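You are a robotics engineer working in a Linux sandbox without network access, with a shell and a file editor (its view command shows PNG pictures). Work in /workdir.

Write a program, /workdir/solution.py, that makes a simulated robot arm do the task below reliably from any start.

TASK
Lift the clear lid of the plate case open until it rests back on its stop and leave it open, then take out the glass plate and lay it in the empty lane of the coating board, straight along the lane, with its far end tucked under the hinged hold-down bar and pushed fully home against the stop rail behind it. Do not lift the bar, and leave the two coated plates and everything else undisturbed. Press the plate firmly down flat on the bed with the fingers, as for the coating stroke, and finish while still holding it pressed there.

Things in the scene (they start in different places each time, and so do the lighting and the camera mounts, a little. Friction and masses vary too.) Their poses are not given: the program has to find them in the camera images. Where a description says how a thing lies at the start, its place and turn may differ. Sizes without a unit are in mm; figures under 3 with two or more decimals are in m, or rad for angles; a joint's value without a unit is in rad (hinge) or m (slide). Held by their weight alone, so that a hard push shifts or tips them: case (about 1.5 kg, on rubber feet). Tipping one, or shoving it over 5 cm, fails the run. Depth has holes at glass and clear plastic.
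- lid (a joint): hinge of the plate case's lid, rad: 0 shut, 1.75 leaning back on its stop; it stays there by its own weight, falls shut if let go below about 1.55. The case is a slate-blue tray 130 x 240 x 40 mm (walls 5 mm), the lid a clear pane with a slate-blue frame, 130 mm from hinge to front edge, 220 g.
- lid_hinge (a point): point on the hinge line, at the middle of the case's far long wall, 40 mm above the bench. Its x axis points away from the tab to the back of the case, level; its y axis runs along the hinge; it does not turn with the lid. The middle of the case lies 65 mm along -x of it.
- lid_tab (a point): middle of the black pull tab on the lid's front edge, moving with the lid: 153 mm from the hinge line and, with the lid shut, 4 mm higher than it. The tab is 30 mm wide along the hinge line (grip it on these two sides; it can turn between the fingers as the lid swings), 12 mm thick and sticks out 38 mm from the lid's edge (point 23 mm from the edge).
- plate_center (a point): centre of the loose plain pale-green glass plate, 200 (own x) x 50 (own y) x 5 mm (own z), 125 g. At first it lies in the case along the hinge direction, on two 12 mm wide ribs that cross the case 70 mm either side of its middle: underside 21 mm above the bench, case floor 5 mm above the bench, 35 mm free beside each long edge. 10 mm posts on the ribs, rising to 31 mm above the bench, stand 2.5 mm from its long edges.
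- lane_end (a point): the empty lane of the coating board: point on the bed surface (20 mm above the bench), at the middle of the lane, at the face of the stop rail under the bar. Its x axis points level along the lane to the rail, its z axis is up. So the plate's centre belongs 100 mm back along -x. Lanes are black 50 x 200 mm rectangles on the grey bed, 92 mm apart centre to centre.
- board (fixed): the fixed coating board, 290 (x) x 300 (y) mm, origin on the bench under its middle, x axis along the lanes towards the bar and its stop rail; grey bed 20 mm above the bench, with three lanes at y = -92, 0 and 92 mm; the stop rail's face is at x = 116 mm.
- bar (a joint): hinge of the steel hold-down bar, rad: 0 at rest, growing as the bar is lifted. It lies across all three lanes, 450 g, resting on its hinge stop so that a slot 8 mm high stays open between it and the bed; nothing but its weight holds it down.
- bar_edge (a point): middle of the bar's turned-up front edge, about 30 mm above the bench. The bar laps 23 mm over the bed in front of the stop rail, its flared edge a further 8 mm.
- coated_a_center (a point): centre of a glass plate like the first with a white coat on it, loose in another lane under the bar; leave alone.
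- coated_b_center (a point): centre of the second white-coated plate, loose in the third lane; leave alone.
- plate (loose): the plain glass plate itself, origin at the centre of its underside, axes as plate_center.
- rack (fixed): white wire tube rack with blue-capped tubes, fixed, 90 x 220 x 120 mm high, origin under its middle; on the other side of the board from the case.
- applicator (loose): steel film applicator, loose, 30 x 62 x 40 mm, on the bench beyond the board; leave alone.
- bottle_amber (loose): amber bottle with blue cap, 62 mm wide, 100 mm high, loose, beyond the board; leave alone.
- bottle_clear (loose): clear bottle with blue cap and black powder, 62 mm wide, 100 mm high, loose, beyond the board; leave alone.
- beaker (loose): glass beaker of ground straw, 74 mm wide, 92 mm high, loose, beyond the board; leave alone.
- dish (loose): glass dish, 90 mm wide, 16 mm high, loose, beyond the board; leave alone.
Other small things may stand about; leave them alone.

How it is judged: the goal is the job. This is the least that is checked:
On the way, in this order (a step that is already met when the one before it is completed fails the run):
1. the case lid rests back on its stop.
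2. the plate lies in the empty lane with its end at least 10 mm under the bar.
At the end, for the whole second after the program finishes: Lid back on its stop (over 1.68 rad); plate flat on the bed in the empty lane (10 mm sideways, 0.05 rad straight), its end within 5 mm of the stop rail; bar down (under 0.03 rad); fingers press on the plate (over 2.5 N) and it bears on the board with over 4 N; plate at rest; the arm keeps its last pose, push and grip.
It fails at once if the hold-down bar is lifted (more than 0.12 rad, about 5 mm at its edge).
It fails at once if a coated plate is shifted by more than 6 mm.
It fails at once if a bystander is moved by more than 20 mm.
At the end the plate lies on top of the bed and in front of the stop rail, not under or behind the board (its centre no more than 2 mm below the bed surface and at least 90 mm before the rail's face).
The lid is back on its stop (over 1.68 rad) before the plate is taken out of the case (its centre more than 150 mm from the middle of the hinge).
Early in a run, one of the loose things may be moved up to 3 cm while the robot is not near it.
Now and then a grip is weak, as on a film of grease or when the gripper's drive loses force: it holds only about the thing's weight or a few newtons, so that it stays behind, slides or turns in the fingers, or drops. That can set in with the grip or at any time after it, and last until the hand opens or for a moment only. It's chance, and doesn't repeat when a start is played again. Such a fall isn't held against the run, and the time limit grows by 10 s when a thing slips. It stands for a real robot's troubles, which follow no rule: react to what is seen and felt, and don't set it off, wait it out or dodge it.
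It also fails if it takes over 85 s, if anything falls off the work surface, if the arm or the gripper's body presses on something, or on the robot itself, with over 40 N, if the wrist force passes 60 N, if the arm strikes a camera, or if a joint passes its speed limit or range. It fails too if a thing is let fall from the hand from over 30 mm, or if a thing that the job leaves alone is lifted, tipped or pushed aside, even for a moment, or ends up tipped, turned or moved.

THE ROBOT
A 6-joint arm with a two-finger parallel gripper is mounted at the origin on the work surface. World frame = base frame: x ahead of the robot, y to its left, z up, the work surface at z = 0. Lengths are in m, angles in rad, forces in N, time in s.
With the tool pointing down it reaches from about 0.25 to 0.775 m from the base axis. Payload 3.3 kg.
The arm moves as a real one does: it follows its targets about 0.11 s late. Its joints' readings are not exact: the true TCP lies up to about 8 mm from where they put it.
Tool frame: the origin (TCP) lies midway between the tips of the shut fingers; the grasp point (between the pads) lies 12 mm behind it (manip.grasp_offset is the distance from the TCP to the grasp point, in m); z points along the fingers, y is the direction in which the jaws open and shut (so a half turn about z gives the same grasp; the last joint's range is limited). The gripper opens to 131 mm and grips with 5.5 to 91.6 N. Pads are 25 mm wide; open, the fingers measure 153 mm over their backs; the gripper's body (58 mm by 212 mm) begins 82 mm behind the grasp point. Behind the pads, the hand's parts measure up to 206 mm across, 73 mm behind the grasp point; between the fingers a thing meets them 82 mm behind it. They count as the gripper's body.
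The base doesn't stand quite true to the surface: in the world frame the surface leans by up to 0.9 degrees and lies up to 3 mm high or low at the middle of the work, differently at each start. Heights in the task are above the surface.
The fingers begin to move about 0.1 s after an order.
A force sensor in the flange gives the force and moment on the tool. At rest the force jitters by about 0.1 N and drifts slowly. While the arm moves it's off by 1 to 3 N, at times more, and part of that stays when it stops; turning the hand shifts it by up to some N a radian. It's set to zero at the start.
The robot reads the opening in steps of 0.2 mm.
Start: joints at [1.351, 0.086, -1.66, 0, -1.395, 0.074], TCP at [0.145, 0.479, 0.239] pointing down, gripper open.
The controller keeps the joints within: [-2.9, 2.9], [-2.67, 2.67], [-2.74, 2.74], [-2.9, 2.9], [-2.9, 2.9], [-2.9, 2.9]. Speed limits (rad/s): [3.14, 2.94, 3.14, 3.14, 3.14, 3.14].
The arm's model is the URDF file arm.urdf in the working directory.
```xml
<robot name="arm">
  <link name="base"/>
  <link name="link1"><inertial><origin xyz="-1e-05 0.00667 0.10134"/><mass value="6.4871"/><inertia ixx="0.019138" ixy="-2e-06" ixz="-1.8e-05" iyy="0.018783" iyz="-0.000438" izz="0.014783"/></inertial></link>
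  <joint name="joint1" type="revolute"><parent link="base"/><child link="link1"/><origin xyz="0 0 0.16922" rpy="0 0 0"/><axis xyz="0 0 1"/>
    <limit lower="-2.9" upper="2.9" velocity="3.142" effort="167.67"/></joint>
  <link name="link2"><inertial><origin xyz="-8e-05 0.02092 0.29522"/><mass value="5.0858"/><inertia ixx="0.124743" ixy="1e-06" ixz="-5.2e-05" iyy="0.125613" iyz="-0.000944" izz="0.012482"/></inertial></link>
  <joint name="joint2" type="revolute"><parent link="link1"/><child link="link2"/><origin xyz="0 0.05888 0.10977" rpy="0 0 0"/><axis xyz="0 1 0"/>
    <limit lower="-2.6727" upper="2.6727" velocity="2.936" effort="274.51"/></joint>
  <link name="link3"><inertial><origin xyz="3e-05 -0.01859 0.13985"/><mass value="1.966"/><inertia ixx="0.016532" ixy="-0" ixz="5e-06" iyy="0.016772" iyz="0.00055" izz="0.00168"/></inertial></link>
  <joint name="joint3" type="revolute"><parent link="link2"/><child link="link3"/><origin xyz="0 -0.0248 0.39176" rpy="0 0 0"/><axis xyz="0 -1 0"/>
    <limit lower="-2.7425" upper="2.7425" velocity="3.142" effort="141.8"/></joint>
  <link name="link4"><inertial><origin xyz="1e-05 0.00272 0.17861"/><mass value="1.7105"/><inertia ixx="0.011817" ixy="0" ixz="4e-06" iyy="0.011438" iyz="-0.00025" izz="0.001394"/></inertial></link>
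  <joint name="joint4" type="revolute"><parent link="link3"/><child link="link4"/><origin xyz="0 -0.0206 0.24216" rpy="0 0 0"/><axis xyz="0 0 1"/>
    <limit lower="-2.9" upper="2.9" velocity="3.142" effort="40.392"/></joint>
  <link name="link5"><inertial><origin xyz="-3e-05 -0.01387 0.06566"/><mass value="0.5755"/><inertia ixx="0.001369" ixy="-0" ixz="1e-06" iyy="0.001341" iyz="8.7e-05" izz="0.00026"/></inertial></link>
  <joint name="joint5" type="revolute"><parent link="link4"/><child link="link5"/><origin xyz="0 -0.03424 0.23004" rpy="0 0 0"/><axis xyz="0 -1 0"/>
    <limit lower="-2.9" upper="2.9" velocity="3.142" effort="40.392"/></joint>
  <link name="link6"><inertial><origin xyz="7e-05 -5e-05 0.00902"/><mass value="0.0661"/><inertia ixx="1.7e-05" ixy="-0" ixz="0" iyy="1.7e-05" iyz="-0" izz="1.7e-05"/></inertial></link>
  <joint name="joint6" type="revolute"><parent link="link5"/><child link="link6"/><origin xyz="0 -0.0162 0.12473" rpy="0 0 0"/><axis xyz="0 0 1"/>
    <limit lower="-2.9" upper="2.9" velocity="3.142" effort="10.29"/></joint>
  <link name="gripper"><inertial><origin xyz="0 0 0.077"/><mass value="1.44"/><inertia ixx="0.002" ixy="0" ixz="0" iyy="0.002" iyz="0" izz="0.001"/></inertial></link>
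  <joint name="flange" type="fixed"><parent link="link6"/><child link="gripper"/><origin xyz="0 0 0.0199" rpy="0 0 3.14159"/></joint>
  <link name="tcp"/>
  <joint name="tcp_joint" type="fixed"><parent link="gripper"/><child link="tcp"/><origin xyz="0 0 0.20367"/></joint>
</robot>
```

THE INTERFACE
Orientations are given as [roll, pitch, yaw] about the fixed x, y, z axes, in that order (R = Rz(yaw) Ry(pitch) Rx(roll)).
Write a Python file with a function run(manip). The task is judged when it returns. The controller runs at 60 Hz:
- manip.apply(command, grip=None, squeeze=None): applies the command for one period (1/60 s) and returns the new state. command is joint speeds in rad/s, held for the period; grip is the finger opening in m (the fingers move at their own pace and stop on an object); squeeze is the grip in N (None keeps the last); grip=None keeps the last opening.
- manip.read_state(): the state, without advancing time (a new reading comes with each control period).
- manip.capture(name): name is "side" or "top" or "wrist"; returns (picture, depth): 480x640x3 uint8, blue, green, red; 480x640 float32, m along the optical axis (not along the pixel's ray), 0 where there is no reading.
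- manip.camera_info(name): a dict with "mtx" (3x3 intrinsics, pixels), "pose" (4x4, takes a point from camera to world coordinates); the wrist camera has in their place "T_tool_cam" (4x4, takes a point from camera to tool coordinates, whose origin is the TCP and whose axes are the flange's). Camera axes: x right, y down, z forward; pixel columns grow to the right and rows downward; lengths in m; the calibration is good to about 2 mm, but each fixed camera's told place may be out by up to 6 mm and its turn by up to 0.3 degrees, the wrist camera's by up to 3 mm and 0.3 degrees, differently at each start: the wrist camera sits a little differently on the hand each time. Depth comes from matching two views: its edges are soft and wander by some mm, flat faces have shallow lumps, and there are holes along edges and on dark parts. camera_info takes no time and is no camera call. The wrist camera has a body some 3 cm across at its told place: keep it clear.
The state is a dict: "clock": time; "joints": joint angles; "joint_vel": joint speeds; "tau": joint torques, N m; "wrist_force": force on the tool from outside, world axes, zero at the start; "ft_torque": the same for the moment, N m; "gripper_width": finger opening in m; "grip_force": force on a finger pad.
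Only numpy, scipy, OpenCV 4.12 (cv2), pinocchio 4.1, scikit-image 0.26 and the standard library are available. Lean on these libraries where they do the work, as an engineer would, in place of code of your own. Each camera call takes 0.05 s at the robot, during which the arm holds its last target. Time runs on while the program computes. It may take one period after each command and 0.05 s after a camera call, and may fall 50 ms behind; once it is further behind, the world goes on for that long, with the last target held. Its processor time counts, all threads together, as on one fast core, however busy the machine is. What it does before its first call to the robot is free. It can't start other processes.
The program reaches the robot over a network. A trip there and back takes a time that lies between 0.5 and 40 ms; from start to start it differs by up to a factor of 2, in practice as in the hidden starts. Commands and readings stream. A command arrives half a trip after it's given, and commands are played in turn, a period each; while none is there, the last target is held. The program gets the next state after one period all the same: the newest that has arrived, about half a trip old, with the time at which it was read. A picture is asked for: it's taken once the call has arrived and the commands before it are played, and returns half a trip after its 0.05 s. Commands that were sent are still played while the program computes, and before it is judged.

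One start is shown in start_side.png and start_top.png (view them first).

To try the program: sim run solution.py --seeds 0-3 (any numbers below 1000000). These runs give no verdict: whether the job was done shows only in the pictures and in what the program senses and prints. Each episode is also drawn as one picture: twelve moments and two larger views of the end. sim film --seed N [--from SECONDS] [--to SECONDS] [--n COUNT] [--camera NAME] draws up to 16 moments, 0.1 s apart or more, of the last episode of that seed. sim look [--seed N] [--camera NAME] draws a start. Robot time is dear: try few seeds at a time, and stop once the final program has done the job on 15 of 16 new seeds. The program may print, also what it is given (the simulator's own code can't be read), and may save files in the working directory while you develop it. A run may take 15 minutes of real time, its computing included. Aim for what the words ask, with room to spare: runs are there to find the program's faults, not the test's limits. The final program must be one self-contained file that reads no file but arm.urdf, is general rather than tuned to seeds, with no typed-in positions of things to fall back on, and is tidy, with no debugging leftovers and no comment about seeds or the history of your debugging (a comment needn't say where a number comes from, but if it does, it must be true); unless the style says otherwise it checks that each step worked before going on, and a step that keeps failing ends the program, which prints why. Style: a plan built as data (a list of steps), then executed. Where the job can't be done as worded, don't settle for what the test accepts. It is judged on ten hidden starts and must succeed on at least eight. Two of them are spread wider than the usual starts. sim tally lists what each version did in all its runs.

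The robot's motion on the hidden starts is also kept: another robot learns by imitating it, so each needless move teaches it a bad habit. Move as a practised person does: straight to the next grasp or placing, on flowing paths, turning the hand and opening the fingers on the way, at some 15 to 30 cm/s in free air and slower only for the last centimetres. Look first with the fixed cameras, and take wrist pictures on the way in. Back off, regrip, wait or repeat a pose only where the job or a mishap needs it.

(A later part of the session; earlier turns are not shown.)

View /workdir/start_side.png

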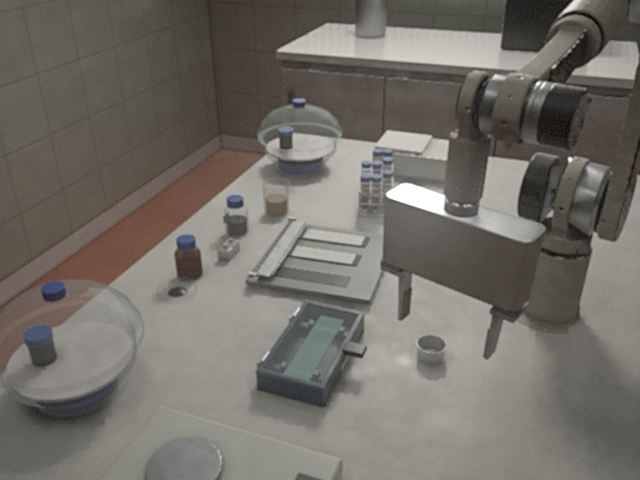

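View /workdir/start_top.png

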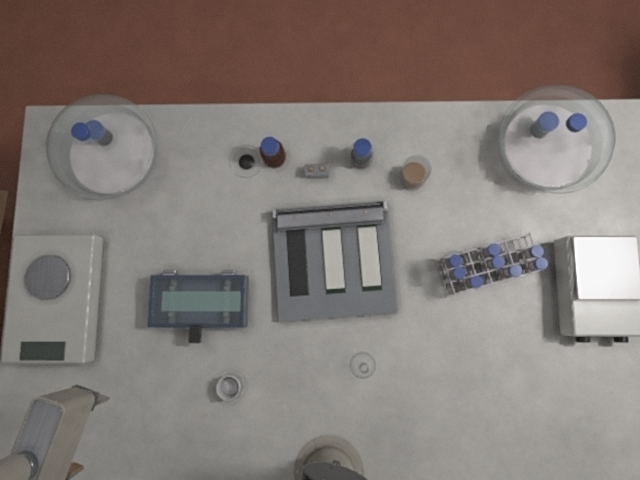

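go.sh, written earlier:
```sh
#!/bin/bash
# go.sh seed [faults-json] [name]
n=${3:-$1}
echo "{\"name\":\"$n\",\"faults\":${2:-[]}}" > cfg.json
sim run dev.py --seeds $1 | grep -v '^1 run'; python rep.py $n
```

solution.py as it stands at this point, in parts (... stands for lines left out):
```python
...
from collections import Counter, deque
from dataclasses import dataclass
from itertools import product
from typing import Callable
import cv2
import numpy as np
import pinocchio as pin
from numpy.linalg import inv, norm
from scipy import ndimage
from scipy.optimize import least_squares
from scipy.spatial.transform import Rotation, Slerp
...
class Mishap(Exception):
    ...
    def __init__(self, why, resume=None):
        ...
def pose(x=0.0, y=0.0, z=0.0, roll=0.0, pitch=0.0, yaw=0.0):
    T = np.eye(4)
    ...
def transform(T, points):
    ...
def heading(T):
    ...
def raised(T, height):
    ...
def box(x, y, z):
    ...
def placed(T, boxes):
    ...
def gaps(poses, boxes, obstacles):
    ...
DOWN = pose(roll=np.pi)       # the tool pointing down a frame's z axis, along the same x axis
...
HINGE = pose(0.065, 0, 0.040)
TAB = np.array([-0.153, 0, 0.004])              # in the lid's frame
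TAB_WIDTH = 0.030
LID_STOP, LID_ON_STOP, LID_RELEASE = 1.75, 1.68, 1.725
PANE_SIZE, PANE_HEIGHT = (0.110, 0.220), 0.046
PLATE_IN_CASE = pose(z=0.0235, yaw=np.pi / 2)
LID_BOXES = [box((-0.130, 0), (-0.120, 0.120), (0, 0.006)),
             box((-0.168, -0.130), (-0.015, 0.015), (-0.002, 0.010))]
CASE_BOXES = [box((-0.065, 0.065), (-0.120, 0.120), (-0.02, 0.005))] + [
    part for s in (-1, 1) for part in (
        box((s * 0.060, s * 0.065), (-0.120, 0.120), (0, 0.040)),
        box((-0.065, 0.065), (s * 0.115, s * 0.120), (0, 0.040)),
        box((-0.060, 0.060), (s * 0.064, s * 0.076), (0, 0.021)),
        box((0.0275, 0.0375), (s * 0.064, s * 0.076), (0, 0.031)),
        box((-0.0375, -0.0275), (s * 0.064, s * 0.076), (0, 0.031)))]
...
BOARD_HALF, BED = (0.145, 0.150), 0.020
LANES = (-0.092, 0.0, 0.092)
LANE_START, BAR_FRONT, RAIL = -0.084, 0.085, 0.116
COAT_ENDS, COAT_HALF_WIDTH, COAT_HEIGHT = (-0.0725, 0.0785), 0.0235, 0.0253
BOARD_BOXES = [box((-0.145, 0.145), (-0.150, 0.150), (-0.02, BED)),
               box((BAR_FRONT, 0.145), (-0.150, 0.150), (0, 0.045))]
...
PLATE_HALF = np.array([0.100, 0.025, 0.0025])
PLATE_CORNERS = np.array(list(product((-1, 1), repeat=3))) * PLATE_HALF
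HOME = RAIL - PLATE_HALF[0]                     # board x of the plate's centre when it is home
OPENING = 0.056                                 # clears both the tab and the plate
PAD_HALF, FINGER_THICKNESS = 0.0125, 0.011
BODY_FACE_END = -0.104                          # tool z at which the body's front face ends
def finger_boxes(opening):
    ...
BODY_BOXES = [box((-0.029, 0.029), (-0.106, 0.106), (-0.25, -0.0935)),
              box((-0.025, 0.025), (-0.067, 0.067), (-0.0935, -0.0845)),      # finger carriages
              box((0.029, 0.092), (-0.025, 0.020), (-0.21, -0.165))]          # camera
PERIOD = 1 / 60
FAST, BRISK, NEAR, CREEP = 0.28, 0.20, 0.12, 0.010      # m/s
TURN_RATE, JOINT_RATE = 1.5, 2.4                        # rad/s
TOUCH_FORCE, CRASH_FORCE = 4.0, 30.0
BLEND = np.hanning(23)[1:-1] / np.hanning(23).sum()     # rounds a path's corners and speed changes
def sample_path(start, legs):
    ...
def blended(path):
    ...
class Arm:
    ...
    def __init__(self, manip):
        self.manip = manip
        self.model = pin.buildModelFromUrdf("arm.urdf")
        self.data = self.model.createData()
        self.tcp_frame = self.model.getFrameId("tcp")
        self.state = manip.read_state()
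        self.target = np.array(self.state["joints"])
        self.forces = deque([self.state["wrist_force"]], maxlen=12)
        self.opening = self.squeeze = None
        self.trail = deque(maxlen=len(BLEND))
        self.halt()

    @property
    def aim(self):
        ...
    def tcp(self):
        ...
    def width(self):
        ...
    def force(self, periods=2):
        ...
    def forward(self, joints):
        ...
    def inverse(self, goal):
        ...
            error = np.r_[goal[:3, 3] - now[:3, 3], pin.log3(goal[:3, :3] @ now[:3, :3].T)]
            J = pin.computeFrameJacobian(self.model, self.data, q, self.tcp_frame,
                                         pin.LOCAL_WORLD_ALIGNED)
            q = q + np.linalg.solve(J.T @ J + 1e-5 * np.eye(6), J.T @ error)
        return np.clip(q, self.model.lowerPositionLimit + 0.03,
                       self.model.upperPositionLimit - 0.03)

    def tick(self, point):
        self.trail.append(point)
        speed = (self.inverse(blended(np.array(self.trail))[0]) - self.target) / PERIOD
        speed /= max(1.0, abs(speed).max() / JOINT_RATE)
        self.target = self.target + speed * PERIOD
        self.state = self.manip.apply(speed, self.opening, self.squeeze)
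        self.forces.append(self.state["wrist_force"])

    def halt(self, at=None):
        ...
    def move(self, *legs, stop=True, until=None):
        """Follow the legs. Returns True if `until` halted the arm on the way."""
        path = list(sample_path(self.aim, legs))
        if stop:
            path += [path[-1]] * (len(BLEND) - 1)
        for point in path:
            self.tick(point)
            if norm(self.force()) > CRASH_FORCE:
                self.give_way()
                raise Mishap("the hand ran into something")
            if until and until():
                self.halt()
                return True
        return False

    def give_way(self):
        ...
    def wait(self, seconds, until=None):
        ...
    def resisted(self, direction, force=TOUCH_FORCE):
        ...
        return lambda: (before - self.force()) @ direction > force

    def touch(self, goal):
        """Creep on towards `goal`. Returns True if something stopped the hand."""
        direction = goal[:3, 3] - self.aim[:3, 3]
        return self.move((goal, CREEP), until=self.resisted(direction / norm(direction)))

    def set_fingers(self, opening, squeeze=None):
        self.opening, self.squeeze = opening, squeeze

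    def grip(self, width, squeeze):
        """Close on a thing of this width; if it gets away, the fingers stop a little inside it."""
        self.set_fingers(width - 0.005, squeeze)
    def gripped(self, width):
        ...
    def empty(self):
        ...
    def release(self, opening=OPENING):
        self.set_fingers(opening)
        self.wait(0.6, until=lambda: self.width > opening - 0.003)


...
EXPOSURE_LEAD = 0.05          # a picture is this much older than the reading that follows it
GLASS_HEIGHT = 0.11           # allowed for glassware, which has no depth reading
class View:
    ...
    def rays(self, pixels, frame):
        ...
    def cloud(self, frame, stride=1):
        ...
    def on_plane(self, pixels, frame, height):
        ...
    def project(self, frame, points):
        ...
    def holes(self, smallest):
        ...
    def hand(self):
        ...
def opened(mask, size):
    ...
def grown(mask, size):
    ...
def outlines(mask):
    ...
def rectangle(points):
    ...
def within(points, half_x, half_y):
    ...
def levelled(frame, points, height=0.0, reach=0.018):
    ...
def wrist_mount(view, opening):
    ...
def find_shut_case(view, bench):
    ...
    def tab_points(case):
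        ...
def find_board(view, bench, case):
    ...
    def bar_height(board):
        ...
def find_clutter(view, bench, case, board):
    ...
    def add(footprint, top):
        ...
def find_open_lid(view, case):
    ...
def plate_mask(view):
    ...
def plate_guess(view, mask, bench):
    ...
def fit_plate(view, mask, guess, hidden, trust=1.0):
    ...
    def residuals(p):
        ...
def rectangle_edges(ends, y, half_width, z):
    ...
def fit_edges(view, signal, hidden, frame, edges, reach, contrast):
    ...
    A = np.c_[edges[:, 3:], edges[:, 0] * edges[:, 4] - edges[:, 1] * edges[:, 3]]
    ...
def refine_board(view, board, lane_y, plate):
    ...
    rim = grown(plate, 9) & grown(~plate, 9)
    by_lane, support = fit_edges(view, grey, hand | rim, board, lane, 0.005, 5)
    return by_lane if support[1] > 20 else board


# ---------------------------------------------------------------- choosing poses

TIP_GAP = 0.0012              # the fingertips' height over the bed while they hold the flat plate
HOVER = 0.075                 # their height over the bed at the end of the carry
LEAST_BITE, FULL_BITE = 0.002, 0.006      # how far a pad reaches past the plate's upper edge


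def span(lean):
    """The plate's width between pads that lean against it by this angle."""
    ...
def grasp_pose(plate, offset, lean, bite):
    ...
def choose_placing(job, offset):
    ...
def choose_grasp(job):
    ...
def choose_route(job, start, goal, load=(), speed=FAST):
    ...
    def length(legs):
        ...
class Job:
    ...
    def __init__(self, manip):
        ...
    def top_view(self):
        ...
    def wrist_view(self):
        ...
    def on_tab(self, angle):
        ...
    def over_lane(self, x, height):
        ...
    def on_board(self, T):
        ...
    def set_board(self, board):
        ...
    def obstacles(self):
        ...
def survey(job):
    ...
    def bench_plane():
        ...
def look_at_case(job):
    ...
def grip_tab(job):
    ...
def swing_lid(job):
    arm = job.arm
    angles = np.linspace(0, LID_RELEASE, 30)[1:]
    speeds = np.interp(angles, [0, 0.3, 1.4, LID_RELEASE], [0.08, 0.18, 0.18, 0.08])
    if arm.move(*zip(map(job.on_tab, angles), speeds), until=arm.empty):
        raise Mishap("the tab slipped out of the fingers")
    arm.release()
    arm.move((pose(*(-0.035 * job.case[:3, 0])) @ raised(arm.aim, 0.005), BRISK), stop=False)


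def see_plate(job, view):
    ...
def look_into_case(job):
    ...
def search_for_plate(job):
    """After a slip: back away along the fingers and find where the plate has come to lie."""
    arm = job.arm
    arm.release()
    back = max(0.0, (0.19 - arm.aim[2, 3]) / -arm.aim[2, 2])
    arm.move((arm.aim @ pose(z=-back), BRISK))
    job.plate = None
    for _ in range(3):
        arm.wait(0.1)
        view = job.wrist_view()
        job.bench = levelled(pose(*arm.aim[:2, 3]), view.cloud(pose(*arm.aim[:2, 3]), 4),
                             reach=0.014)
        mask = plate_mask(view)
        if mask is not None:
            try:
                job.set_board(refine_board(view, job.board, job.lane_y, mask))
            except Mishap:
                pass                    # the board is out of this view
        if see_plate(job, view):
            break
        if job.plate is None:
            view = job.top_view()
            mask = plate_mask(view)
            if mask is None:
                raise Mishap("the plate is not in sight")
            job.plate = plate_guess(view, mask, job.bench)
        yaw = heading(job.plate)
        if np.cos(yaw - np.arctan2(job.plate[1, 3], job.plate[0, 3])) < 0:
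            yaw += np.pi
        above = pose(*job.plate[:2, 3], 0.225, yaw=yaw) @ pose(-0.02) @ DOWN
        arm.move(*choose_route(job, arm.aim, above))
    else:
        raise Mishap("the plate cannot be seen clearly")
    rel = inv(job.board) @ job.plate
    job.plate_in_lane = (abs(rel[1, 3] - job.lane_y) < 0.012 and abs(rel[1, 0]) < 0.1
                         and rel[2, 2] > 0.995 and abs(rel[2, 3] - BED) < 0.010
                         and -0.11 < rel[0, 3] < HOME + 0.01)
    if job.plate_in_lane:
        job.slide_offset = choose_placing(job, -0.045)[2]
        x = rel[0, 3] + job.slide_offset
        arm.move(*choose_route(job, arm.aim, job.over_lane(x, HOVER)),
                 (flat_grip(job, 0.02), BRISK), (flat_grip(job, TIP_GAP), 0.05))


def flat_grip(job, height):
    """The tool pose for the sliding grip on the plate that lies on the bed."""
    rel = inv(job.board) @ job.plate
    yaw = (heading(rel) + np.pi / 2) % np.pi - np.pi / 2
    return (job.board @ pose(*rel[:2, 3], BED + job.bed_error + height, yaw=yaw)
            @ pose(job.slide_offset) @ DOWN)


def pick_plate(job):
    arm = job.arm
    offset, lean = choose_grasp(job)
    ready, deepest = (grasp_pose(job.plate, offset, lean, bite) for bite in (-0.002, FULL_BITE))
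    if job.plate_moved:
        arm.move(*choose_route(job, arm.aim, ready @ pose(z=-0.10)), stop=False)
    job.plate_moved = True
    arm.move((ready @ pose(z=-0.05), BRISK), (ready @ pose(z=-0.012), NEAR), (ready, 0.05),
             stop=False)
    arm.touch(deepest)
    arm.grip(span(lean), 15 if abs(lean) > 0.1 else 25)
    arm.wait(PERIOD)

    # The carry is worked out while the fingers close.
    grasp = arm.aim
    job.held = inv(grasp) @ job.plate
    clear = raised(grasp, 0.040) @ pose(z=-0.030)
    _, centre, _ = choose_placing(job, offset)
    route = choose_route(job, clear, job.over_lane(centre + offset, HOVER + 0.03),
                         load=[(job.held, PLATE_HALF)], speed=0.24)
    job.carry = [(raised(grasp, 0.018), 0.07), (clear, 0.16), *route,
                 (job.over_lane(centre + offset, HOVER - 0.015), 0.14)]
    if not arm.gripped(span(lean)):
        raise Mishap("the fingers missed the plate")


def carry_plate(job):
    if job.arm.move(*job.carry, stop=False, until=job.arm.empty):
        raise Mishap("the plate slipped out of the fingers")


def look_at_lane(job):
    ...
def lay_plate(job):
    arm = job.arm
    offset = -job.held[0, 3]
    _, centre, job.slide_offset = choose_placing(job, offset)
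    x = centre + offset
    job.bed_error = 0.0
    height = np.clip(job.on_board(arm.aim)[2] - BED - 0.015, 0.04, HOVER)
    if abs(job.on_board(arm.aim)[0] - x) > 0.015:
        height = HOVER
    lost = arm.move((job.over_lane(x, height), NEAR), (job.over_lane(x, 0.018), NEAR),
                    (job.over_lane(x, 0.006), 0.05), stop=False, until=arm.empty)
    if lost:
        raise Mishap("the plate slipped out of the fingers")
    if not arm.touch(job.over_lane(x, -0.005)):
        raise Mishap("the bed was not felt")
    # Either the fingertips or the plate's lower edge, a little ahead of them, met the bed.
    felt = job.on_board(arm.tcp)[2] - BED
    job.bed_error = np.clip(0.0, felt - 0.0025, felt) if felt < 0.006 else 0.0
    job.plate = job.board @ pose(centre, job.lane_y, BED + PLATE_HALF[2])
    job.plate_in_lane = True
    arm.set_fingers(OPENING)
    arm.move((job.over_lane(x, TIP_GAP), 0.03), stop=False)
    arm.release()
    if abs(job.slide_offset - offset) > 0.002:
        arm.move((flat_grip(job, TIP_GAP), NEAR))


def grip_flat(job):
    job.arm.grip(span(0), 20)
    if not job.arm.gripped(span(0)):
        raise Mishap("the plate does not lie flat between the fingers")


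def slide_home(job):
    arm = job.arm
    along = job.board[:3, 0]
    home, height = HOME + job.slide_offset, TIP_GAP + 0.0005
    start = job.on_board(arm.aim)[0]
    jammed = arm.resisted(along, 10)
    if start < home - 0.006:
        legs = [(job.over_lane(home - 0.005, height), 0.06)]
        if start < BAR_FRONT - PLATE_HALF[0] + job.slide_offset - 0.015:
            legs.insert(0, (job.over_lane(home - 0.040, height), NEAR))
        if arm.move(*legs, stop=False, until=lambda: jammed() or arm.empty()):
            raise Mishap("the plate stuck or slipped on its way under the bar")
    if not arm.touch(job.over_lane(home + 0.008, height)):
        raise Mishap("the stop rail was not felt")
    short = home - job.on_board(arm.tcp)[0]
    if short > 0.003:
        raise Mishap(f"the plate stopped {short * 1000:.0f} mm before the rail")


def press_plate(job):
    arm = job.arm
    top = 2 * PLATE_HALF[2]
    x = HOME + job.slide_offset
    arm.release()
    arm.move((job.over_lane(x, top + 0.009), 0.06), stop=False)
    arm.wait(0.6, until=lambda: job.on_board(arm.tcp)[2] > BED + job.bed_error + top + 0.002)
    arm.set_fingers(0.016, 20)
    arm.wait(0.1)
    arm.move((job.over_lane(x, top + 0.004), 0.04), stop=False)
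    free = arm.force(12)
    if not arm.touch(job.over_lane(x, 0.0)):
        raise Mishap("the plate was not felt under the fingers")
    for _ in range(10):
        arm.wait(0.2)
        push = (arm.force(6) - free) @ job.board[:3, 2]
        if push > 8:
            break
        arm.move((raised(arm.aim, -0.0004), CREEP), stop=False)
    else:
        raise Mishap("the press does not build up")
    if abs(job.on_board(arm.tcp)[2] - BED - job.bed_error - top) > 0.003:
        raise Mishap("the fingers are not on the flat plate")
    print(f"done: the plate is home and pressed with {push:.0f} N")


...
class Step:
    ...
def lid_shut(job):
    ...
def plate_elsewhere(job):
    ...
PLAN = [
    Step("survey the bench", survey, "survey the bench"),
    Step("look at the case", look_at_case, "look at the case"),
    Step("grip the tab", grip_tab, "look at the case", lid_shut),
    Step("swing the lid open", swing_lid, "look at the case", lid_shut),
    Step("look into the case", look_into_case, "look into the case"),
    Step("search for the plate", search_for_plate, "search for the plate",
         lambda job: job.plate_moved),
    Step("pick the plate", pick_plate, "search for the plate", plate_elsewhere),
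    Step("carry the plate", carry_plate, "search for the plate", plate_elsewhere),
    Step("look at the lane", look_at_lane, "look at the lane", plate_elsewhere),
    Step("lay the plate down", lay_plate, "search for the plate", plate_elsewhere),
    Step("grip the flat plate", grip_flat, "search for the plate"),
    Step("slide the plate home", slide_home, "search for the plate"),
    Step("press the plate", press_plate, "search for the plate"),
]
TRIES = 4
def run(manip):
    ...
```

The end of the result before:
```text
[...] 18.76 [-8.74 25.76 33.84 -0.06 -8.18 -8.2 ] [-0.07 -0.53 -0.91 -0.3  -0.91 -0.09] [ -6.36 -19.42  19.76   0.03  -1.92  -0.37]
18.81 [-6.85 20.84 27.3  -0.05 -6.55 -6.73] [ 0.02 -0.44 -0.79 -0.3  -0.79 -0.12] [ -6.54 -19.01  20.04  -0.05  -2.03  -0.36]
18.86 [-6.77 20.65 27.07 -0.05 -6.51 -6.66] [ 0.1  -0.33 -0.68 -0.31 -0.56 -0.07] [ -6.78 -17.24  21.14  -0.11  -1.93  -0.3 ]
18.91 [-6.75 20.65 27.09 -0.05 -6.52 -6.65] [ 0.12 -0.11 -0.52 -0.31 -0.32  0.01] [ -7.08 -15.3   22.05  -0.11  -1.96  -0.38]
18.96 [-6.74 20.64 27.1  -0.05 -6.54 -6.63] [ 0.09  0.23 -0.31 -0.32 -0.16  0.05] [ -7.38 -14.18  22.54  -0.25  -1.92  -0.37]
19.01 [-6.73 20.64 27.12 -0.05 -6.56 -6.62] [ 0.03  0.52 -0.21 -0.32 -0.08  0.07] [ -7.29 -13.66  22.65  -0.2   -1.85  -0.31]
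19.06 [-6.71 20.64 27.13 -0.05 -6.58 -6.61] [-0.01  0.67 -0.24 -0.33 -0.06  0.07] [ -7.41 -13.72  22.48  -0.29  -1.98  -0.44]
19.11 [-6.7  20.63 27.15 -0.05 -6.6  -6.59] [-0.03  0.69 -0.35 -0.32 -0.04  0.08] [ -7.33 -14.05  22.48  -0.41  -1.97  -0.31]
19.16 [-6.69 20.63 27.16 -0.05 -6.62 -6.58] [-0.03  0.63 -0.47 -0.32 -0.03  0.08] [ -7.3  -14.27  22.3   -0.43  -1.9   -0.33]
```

```bash
cd /workdir; python - <<'E'
s=open('solution.py').read()
def rep(a,b):
    global s
    assert s.count(a)==1,(s.count(a),a)
    s=s.replace(a,b)
def block(a,b,new):
    global s
    i=s.index(a);j=s.index(b,i);s=s[:i]+new+s[j:]
block("    def tick(self, point):","    def set_fingers",'''    def send(self, point):
        self.trail.append(point)
        speed = (self.inverse(blended(np.array(self.trail))[0]) - self.target) / PERIOD
        speed /= max(1.0, abs(speed).max() / JOINT_RATE)
        self.target = self.target + speed * PERIOD
        self.state = self.manip.apply(speed, self.opening, self.squeeze)
        self.forces.append(self.state["wrist_force"])

    def tick(self, point):
        self.send(point)
        push = self.force()
        if norm(push) > CRASH_FORCE:
            self.halt(pose(*(0.005 * push / norm(push))) @ self.tcp)
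            for _ in range(30):
                self.send(self.aim)
            raise Mishap("the hand ran into something")

    def halt(self, at):
        self.trail.extend([at] * len(BLEND))

    def move(self, *legs, stop=True, abort=None, contact=None):
        """Follow the legs. Returns True if one of the two tests halted the arm on the way.

        On `contact` the target, which leads the arm, is drawn back so that no force builds up.
        """
        path = list(sample_path(self.aim, legs))
        if stop:
            path += [path[-1]] * (len(BLEND) - 1)
        for point in path:
            self.tick(point)
            if contact and contact():
                self.halt(self.tcp)
                return True
            if abort and abort():
                self.halt(self.forward(self.target))
                return True
        return False

    def wait(self, seconds, until=None):
        for _ in range(round(seconds / PERIOD)):
            self.tick(self.aim)
            if until and until():
                return True
        return False

    def resisted(self, direction, force=TOUCH_FORCE):
        """A test for a push against `direction` that is `force` more than the one felt now."""
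        before = self.force(12)
        return lambda: (before - self.force()) @ direction > force

    def touch(self, goal):
        """Creep on towards `goal`. Returns True if something stopped the hand."""
        direction = goal[:3, 3] - self.aim[:3, 3]
        return self.move((goal, CREEP), contact=self.resisted(direction / norm(direction)))

''')
rep("        self.halt()\n\n    @property\n    def aim","        self.halt(self.tcp)\n\n    @property\n    def aim")
rep("speeds), until=arm.empty)","speeds), abort=arm.empty)")
rep("stop=False, until=job.arm.empty)","stop=False, abort=job.arm.empty)")
rep("TIP_GAP = 0.0012              # the fingertips' height over the bed while they hold the flat plate","TIP_GAP = 0.0018              # the fingertips' height over the bed as they grip the flat plate")
block("    lost = arm.move((job.over_lane(x, height)","def grip_flat",'''    arm.move((job.over_lane(x, height), NEAR), (job.over_lane(x, 0.018), NEAR),
             (job.over_lane(x, 0.007), 0.06), stop=False, abort=arm.empty,
             contact=arm.resisted(-job.board[:3, 2], 12))
    if arm.empty():
        raise Mishap("the plate slipped out of the fingers")
    down = job.over_lane(x, TIP_GAP)
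    landed = arm.move((down, 0.02), contact=arm.resisted(-job.board[:3, 2]))
    if landed and job.on_board(arm.tcp)[2] > BED + 0.02:
        raise Mishap("the plate met something above the bed")
    arm.release()
    job.plate = job.board @ pose(centre, job.lane_y, BED + PLATE_HALF[2])
    job.plate_in_lane = True
    if landed:
        lower_to_bed(job, x)
    if abs(job.slide_offset - offset) > 0.002:
        arm.move((flat_grip(job, TIP_GAP + 0.003), NEAR), stop=False)
        lower_to_bed(job, centre + job.slide_offset)


''')
rep('''def pick_plate(job):''','''def lower_to_bed(job):
    """Bring the open fingers down beside the flat plate. Their rubber tips must stay off the bed."""
    arm = job.arm
    if arm.move((flat_grip(job, TIP_GAP), 0.02), contact=arm.resisted(-job.board[:3, 2])):
        felt = job.on_board(arm.tcp)[2] - BED
        if felt > 0.004:
            raise Mishap("a finger came down on the plate")
        job.bed_error = felt
        arm.move((flat_grip(job, TIP_GAP + 0.003), 0.03), (flat_grip(job, TIP_GAP), 0.02))


def pick_plate(job):''')
rep("        lower_to_bed(job, x)\n    if abs(job.slide_offset - offset) > 0.002:\n        arm.move((flat_grip(job, TIP_GAP + 0.003), NEAR), stop=False)\n        lower_to_bed(job, centre + job.slide_offset)\n","XX")
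rep("    if landed:\nXX",'''    shifts = abs(job.slide_offset - offset) > 0.002
    if shifts:
        arm.move((raised(arm.aim, 0.005), 0.05), (flat_grip(job, 0.007), NEAR), stop=False)
    if landed or shifts:
        lower_to_bed(job)
''')
rep('''(flat_grip(job, 0.02), BRISK), (flat_grip(job, TIP_GAP), 0.05))''','''(flat_grip(job, 0.025), BRISK), (flat_grip(job, 0.010), 0.06), stop=False)
        lower_to_bed(job)''')
block("def slide_home","def press_plate",'''def slide_home(job):
    arm = job.arm
    home, start = HOME + job.slide_offset, job.on_board(arm.aim)[0]
    # The hand dips as the elbow's friction reverses, so the stroke sets out slightly upwards.
    rising, level = TIP_GAP + 0.002, TIP_GAP + 0.001
    jammed = arm.resisted(job.board[:3, 0], 8)
    if start < home - 0.010:
        legs = [(job.over_lane(start + 0.003, rising), 0.04),
                (job.over_lane(max(start + 0.004, home - 0.035), rising), NEAR),
                (job.over_lane(home - 0.005, level), 0.06)]
        if arm.move(*legs, stop=False, contact=jammed, abort=arm.empty):
            raise Mishap("the plate stuck or slipped on its way under the bar")
    if not arm.touch(job.over_lane(home + 0.008, level)):
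        raise Mishap("the stop rail was not felt")
    short = home - job.on_board(arm.tcp)[0]
    if short > 0.003:
        raise Mishap(f"the plate stopped {short * 1000:.0f} mm before the rail")


''')
rep('''        self.wait(0.6, until=lambda: self.width > opening - 0.003)''','''        self.wait(0.6, until=lambda: self.width > opening - 0.002)''')
open('solution.py','w').write(s)
E
./go.sh 9;  python rep.py 9 13 30 4 board | tail -n +14
```

```text
seed 9: ran (22.47 s, 0.12 s of it while the program computed)
  peaks (forces smoothed over 0.04 s; joint_speed as a share of its limit): {'wrist_N': 22.58, 'joint_speed': 0.38}
  printed:
    done: the plate is home and pressed with 18 N
seed 9 drawn, picture: /workdir/pics/film_34_9.png
  survey the bench        0.0 maxF  0.0 w 0.0 gf 0 
  look at the case        3.6 maxF  4.5 w 55.9 gf 0 case d [ 1.5  3.3  0.3  0.2 -0.3  1.3]
  grip the tab            5.2 maxF  6.5 w 29.9 gf 7 
  swing the lid open      7.7 maxF 10.1 w 55.9 gf 0 
  look into the case      9.1 maxF  6.8 w 55.9 gf 0 case d [-3.3 -0.1] lid 0.1 plate [  0.5   3.8  21.8  -0.9  -0.5 -90. ]
  pick the plate         11.3 maxF 17.0 w 48.4 gf 15 tcp [ 3.2  3.5 13.1] held [ -0.  -0.   9. -17.   0.  -0.] legs 5
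  carry the plate        13.6 maxF  7.2 w 48.4 gf 15 
  look at the lane       13.6 maxF  0.0 w 0.0 gf 0 board d [-4.6  4.9  0.7  0.2 -0.2  1.2] held [ -0.1   0.2   9.2 -16.8   0.1  -0.1]
  lay the plate down     16.4 maxF  4.1 w 55.9 gf 0 tcp [-98.3  -0.3   4. ] bed 0.0 so -85
  grip the flat plate    17.2 maxF  8.5 w 45.0 gf 4 tcp [-99.3  -0.1   2.5] bed 0.0 so -85
  slide the plate home   19.2 maxF 22.2 w 45.0 gf 9 tcp [-0.3 -3.1  2.7] bed 0.0 so -85
  press the plate        21.2 maxF 24.4 w 16.0 gf 9 tcp [ 0.7 -0.2  3.5] bed 0.0 so -85
carry the plat13.07 [-168.2 -129.6  173.2] [ 9.  12.3 -9.9] [-4.5 -0.7  0.7] 48.4 15.0
carry the plat13.14 [-163.  -121.6  171.4] [ 17.3   8.4 -14.6] [-5.  -1.3 -0.4] 48.4 15.0
carry the plat13.21 [-153.6 -115.7  166.7] [ 21.8   6.5 -16.7] [-5.4 -2.4 -0.7] 48.4 15.0
carry the plat13.28 [-140.  -111.7  160. ] [ 22.1   6.4 -16.8] [-2.7 -2.2 -1.1] 48.4 15.0
carry the plat13.34 [-126.2 -107.9  152.6] [ 22.    6.5 -16.3] [-3.1 -2.7 -2. ] 48.4 15.0
carry the plat13.41 [-112.6 -104.   145.3] [ 20.2   6.  -16.1] [-3.2 -1.7 -1.8] 48.4 15.0
carry the plat13.47 [ -99.6 -100.4  138. ] [ 15.1   4.6 -16.8] [-2.7 -0.7 -1.7] 48.4 15.0
carry the plat13.54 [-89.2 -97.7 130.3] [  7.8   2.7 -17.9] [-1.1 -1.  -1.1] 48.4 15.0
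carry the plat13.61 [-83.1 -96.  121.8] [  2.1   1.2 -18.6] [-0.9 -1.2 -1.2] 48.4 15.0
lay the plate 13.72 [-78.8 -95.8 109.4] [ -2.2   0.9 -15.4] [-2.3 -2.  -1.5] 48.4 15.0
lay the plate 13.79 [-78.5 -95.9 102.9] [ -2.8   1.4 -17.9] [-2.3 -1.9 -0.5] 48.4 15.0
lay the plate 13.86 [-78.8 -95.8  94.1] [ -3.2   1.9 -17.6] [-2.4 -1.8 -0.9] 48.4 15.0
lay the plate 13.93 [-80.3 -95.4  84.2] [ -2.7   2.4 -15.6] [-2.5 -2.6 -1.8] 48.4 15.0
lay the plate 13.99 [-82.  -94.7  74.6] [ -1.6   2.4 -13.7] [-2.6 -1.3 -1.8] 48.4 15.0
lay the plate 14.06 [-83.3 -94.   66. ] [ -0.6   2.  -12.9] [-2.8 -2.  -1.3] 48.4 15.0
lay the plate 14.12 [-83.8 -93.4  58.1] [ -0.2   1.4 -12.4] [-2.7 -1.6 -1.5] 48.4 15.0
lay the plate 14.19 [-83.7 -92.9  50.4] [ -0.2   0.9 -11.2] [-2.6 -1.4 -1.8] 48.4 15.0
lay the plate 14.26 [-83.7 -92.6  43.2] [-0.3  0.6 -9.1] [-2.8 -1.7 -2.4] 48.4 15.0
lay the plate 14.32 [-83.8 -92.4  37.1] [-0.1  0.4 -6.8] [-2.3 -1.7 -2.2] 48.4 15.0
lay the plate 14.39 [-83.9 -92.3  32.4] [-0.   0.3 -5. ] [-2.2 -1.9 -2.5] 48.4 15.0
lay the plate 14.46 [-83.8 -92.2  29. ] [-0.1  0.2 -3.5] [-2.5 -1.9 -1.9] 48.4 15.0
lay the plate 14.53 [-83.7 -92.2  26.8] [-0.2  0.2 -2.7] [-2.3 -1.8 -1.8] 48.4 15.0
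lay the plate 14.59 [-83.5 -92.2  25.3] [-0.4  0.2 -2.3] [-2.5 -2.  -1.4] 48.4 15.0
lay the plate 14.66 [-83.3 -92.2  24.2] [-0.6  0.2 -2. ] [-2.7 -2.3 -1.6] 48.4 15.0
lay the plate 14.72 [-83.3 -92.2  23.3] [-0.6  0.2 -1.4] [-2.7 -1.8 -1.7] 48.4 15.0
lay the plate 14.79 [-83.4 -92.2  22.7] [-0.6  0.2 -0.9] [-2.5 -1.7 -1.7] 48.4 15.0
lay the plate 14.86 [-83.4 -92.2  22.4] [-0.5  0.2 -0.6] [-3.1 -1.8 -1.4] 48.4 15.0
lay the plate 14.93 [-83.4 -92.2  22.4] [-0.5  0.2 -0.6] [-2.9 -1.5  0.1] 49.2 0.0
lay the plate 14.99 [-83.4 -92.2  22.4] [-0.6  0.2 -0.6] [-2.5 -1.7  0.2] 54.3 0.0
lay the plate 15.06 [-83.4 -92.2  22.4] [-0.5  0.2 -0.5] [-2.6 -1.4  0.1] 55.6 0.0
lay the plate 15.12 [-83.4 -92.2  22.4] [-0.6  0.2  0.1] [-2.7 -1.9  0.1] 55.9 0.0
lay the plate 15.19 [-83.4 -92.2  22.4] [-1.2  0.2  1.5] [-2.6 -1.6 -0. ] 55.9 0.0
lay the plate 15.26 [-83.5 -92.1  22.3] [-3.7  0.1  3.2] [-2.5 -1.9  0. ] 55.9 0.0
lay the plate 15.32 [-84.6 -91.9  22.6] [-7.8 -0.1  3.9] [-1.8 -2.  -0.8] 55.9 0.0
lay the plate 15.39 [-88.2 -91.1  23.7] [-11.5  -0.9   3.1] [-1.7 -1.7 -0.6] 55.9 0.0
lay the plate 15.46 [-94.8 -90.4  25. ] [-12.8  -1.7   1.9] [-1.6 -2.2 -1. ] 55.9 0.0
lay the plate 15.53 [-103.5  -90.1   25.9] [-12.   -1.9   0.9] [-2.1 -1.6 -0.6] 55.9 0.0
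lay the plate 15.59 [-112.8  -90.1   26.6] [-10.7  -1.9   0.3] [-3.  -1.4  0.4] 55.9 0.0
lay the plate 15.66 [-120.9  -90.3   26.9] [-10.4  -1.7   0. ] [-2.2 -1.2  0. ] 55.9 0.0
lay the plate 15.72 [-128.7  -90.4   27. ] [-10.6  -1.6  -0.1] [-2.1 -1.7 -0. ] 55.9 0.0
lay the plate 15.79 [-136.6  -90.5   27. ] [-10.6  -1.5  -0.1] [-1.9 -2.1 -0. ] 55.9 0.0
lay the plate 15.86 [-144.6  -90.5   27. ] [-10.5  -1.5  -0.1] [-2.2 -1.8 -0. ] 55.9 0.0
lay the plate 15.93 [-152.3  -90.6   27. ] [-9.7 -1.4 -0.2] [-2.4 -1.8 -0.1] 55.9 0.0
lay the plate 15.99 [-159.2  -90.9   27.1] [-7.4 -1.1 -0.8] [-2.6 -1.7 -0.3] 55.9 0.0
lay the plate 16.06 [-164.7  -91.2   27. ] [-3.9 -0.8 -1.6] [-3.3 -1.7  0.1] 55.9 0.0
lay the plate 16.12 [-167.8  -91.5   26.5] [-1.2 -0.5 -2.4] [-2.8 -1.4 -0.2] 55.9 0.0
lay the plate 16.19 [-168.5  -91.8   25.7] [-0.5 -0.2 -2.7] [-2.8 -1.4 -0.7] 55.9 0.0
lay the plate 16.26 [-167.8  -92.1   25.4] [-1.2  0.1 -3.3] [-2.4 -1.8 -0.1] 55.9 0.0
lay the plate 16.32 [-167.2  -92.3   25. ] [-1.8  0.3 -3.1] [-2.5 -1.7 -0. ] 55.9 0.0
lay the plate 16.39 [-167.2  -92.3   24.2] [-1.8  0.3 -2.4] [-2.  -1.8  0.1] 55.9 0.0
grip the flat 16.46 [-167.7  -92.2   23.4] [-1.3  0.2 -1.6] [-2.4 -1.4 -0.2] 55.9 0.0
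grip the flat 16.52 [-168.1  -92.1   22.8] [-0.9  0.1 -1. ] [-2.6 -1.9 -0. ] 55.1 0.0
grip the flat 16.59 [-168.3  -92.1   22.5] [-0.7  0.1 -0.7] [-2.5 -2.1  0.4] 48.0 7.2
grip the flat 16.66 [-168.3  -92.1   22.5] [-0.7  0.1 -0.7] [-2.5 -2.7  3.1] 45.7 1.7
grip the flat 16.73 [-168.3  -92.1   22.5] [-0.7  0.1 -0.7] [-3.3 -3.1  4.3] 45.2 2.8
grip the flat 16.79 [-168.3  -92.1   22.5] [-0.7  0.1 -0.7] [-3.2 -3.2  5.3] 45.0 3.4
grip the flat 16.86 [-168.3  -92.1   22.5] [-0.7  0.1 -0.7] [-3.3 -3.4  5.6] 45.0 3.6
grip the flat 16.93 [-168.3  -92.1   22.5] [-0.7  0.1 -0.7] [-3.2 -3.1  5.6] 45.0 3.6
grip the flat 16.99 [-168.3  -92.1   22.5] [-0.7  0.1 -0.7] [-3.3 -3.3  5.6] 45.0 3.6
grip the flat 17.06 [-168.3  -92.1   22.5] [-0.7  0.1 -0.7] [-2.9 -3.3  5.6] 45.0 3.6
grip the flat 17.12 [-168.3  -92.1   22.5] [-0.7  0.1 -0.7] [-3.1 -3.4  5.7] 45.0 3.6
slide the plat17.19 [-168.3  -92.1   22.5] [-0.7  0.1 -0.7] [-3.4 -3.   5.9] 45.0 3.6
slide the plat17.26 [-168.3  -92.1   22.5] [-0.5  0.1 -0.6] [-3.1 -3.3  5.5] 45.0 3.6
slide the plat17.32 [-168.3  -92.1   22.5] [ 0.4  0.1 -0.2] [-3.1 -3.4  5.5] 45.0 3.6
slide the plat17.39 [-168.4  -92.1   22.4] [3.2 0.1 0.7] [-2.2 -3.7  6.5] 45.0 4.0
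slide the plat17.46 [-168.   -92.2   21.9] [8.  0.2 1.6] [-5.6 -1.3  7.4] 45.0 4.0
slide the plat17.52 [-164.7  -93.    22.1] [11.7  1.   1.7] [-6.1 -2.2  7.8] 45.0 4.8
slide the plat17.59 [-158.7  -93.7   22.8] [13.6  1.7  1. ] [-6.  -2.  10.9] 45.0 6.0
slide the plat17.66 [-150.8  -94.2   23.2] [13.6  2.2  0.6] [-4.4 -1.9  6.2] 45.0 3.0
slide the plat17.73 [-142.8  -94.4   23.1] [13.6  2.4  0.7] [-4.6 -1.8  9.8] 45.0 4.8
slide the plat17.79 [-134.9  -94.4   23.1] [13.6  2.4  0.7] [-5.1 -1.8 10. ] 45.0 5.0
slide the plat17.86 [-126.9  -94.5   23.1] [13.4  2.5  0.7] [-4.8 -2.1  9.6] 45.0 4.9
slide the plat17.93 [-119.1  -94.6   23. ] [12.4  2.6  0.7] [-4.9 -2.   9.6] 45.0 4.9
slide the plat17.99 [-111.8  -94.7   23. ] [10.5  2.7  0.7] [-4.4 -1.9 10.6] 45.0 5.2
slide the plat18.06 [-105.4  -94.7   23. ] [8.6 2.7 0.6] [-4.6 -2.  11.2] 45.0 5.8
slide the plat18.12 [-100.2  -94.8   22.9] [7.4 2.8 0.5] [-5.4 -2.4 12.9] 45.0 6.3
slide the plat18.19 [-96.  -94.8  22.9] [7.1 2.8 0.4] [-6.2 -1.3 13.3] 45.0 6.5
slide the plat18.26 [-92.  -94.8  22.9] [7.1 2.8 0.3] [-5.7 -2.2 13.8] 45.0 6.6
slide the plat18.32 [-88.1 -94.9  22.9] [7.1 2.9 0.2] [-5.9 -1.8 13.8] 45.0 6.8
slide the plat18.39 [-84.1 -94.9  22.8] [6.6 2.9 0.1] [-5.5 -1.8 14.6] 45.0 7.1
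slide the plat18.46 [-80.2 -95.   22.8] [5.4 3.  0. ] [-5.7 -2.  15.2] 45.0 7.6
slide the plat18.52 [-76.9 -95.1  22.8] [3.6 3.1 0. ] [-5.9 -2.2 16.5] 45.0 8.1
slide the plat18.59 [-74.7 -95.1  22.8] [2.2 3.1 0. ] [-5.6 -1.5 17.4] 45.0 8.4
slide the plat18.66 [-73.5 -95.1  22.8] [1.6 3.1 0. ] [-6.1 -1.8 16.7] 45.0 8.3
slide the plat18.73 [-72.8 -95.1  22.8] [1.6 3.1 0. ] [-6.1 -2.  16.6] 45.0 8.0
slide the plat18.79 [-72.2 -95.1  22.8] [1.7 3.1 0. ] [-6.2 -1.7 16.1] 45.0 7.8
slide the plat18.86 [-71.6 -95.1  22.8] [1.7 3.1 0. ] [-6.2 -1.5 15.7] 45.0 7.7
slide the plat18.93 [-71.  -95.1  22.8] [1.7 3.1 0. ] [-6.  -1.7 15.9] 45.0 7.6
slide the plat18.99 [-70.3 -95.1  22.8] [1.7 3.1 0. ] [-6.2 -1.6 15.6] 45.0 7.6
slide the plat19.06 [-69.6 -95.1  22.8] [1.7 3.1 0. ] [-5.8 -2.3 15.7] 45.0 7.6
slide the plat19.12 [-69.3 -95.1  22.8] [2.1 3.1 0. ] [-8.2 -3.  17.7] 45.0 8.7
press the plat19.19 [-69.3 -95.   22.7] [-0. -0.  0.] [-10.5  -3.   19.8] 45.0 9.7
press the plat19.26 [-69.3 -95.1  22.7] [-0.  0.  0.] [-10.2  -1.3  21.1] 45.0 10.3
press the plat19.32 [-69.2 -95.2  22.7] [-0.1  0.1  0. ] [-4.4  0.6 14.1] 49.9 6.5
press the plat19.39 [-69.2 -95.2  22.7] [-0.1  0.1  0. ] [-3.2  0.6 13.4] 54.4 6.1
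press the plat19.46 [-69.2 -95.2  22.7] [-0.1  0.1  0.1] [-3.1  0.9 12.7] 55.6 6.0
press the plat19.52 [-69.2 -95.2  22.7] [-0.1  0.3  0.8] [-2.9  0.5 13.1] 55.9 6.0
press the plat19.59 [-69.2 -95.2  22.7] [-0.   0.8  2.7] [-2.9  0.6 12.9] 55.9 6.0
press the plat19.66 [-69.2 -95.2  22.8] [0.  1.7 5.6] [-3.1  0.1  8.6] 55.9 4.0
press the plat19.73 [-69.6 -95.1  23.6] [0.5 2.4 7.8] [-2.1 -1.9 -0.6] 55.9 0.0
press the plat19.79 [-71.4 -94.7  25.5] [2.4 2.5 7.7] [-2.6 -1.8 -0.6] 55.9 0.0
press the plat19.86 [-72.2 -94.1  28.2] [3.2 2.1 5.8] [-2.8 -1.  -0.6] 55.9 0.0
press the plat19.93 [-71.3 -93.7  30.8] [2.3 1.7 3.2] [-2.6 -1.9 -0.1] 55.9 0.0
press the plat19.99 [-70.1 -93.4  32.6] [1.1 1.4 1.4] [-2.8 -1.5 -0.1] 50.9 0.0
press the plat20.06 [-69.5 -93.   33.3] [0.5 1.  0.3] [-2.3 -1.8 -0.5] 38.0 0.0
press the plat20.12 [-69.2 -92.8  33.5] [ 0.2  0.8 -0.8] [-2.7 -1.8 -0.5] 23.7 0.0
press the plat20.19 [-69.1 -92.5  33.5] [ 0.1  0.5 -2.5] [-2.6 -1.8 -0.5] 17.8 0.0
press the plat20.26 [-69.1 -92.4  33.5] [ 0.1  0.4 -4.1] [-2.6 -2.  -0.7] 16.5 0.0
press the plat20.32 [-68.7 -92.3  33.2] [-0.3  0.3 -5. ] [-2.7 -1.5 -0.3] 16.1 0.0
press the plat20.39 [-67.7 -92.5  32.2] [-1.3  0.5 -4.7] [-2.4 -1.5 -0.1] 16.0 0.0
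press the plat20.46 [-67.3 -92.5  30.9] [-1.7  0.5 -4.1] [-2.5 -2.   0.1] 16.0 0.0
press the plat20.52 [-67.1 -92.5  29.8] [-1.9  0.5 -3.5] [-2.7 -2.3 -0.1] 16.0 0.0
press the plat20.59 [-66.9 -92.6  28.8] [-2.1  0.6 -3.2] [-2.5 -1.6  0.1] 16.0 0.0
press the plat20.66 [-66.9 -92.6  27.9] [-2.1  0.6 -3. ] [-2.2 -1.8  0.1] 16.0 0.0
press the plat20.73 [-67.4 -92.5  26.8] [-1.6  0.5 -2.5] [-2.4 -1.5 -0.3] 16.0 0.0
press the plat20.79 [-67.9 -92.3  25.7] [-1.1  0.3 -2.1] [-2.6 -1.8 -0.3] 16.0 0.0
press the plat20.86 [-68.2 -92.3  24.8] [-0.8  0.3 -1.8] [-2.5 -1.6  0.2] 16.0 0.0
press the plat20.93 [-68.3 -92.2  24. ] [-0.7  0.2 -1.7] [-2.4 -1.7  0.2] 16.0 0.0
press the plat20.99 [-68.3 -92.2  23.5] [0. 0. 0.] [-4.6 -0.8 16.3] 16.0 8.1
press the plat21.06 [-68.3 -92.2  23.4] [0. 0. 0.] [-4.7 -0.3 17.8] 16.0 9.0
press the plat21.12 [-68.3 -92.2  23.4] [0. 0. 0.] [-4.8 -0.5 18. ] 16.0 9.0
```

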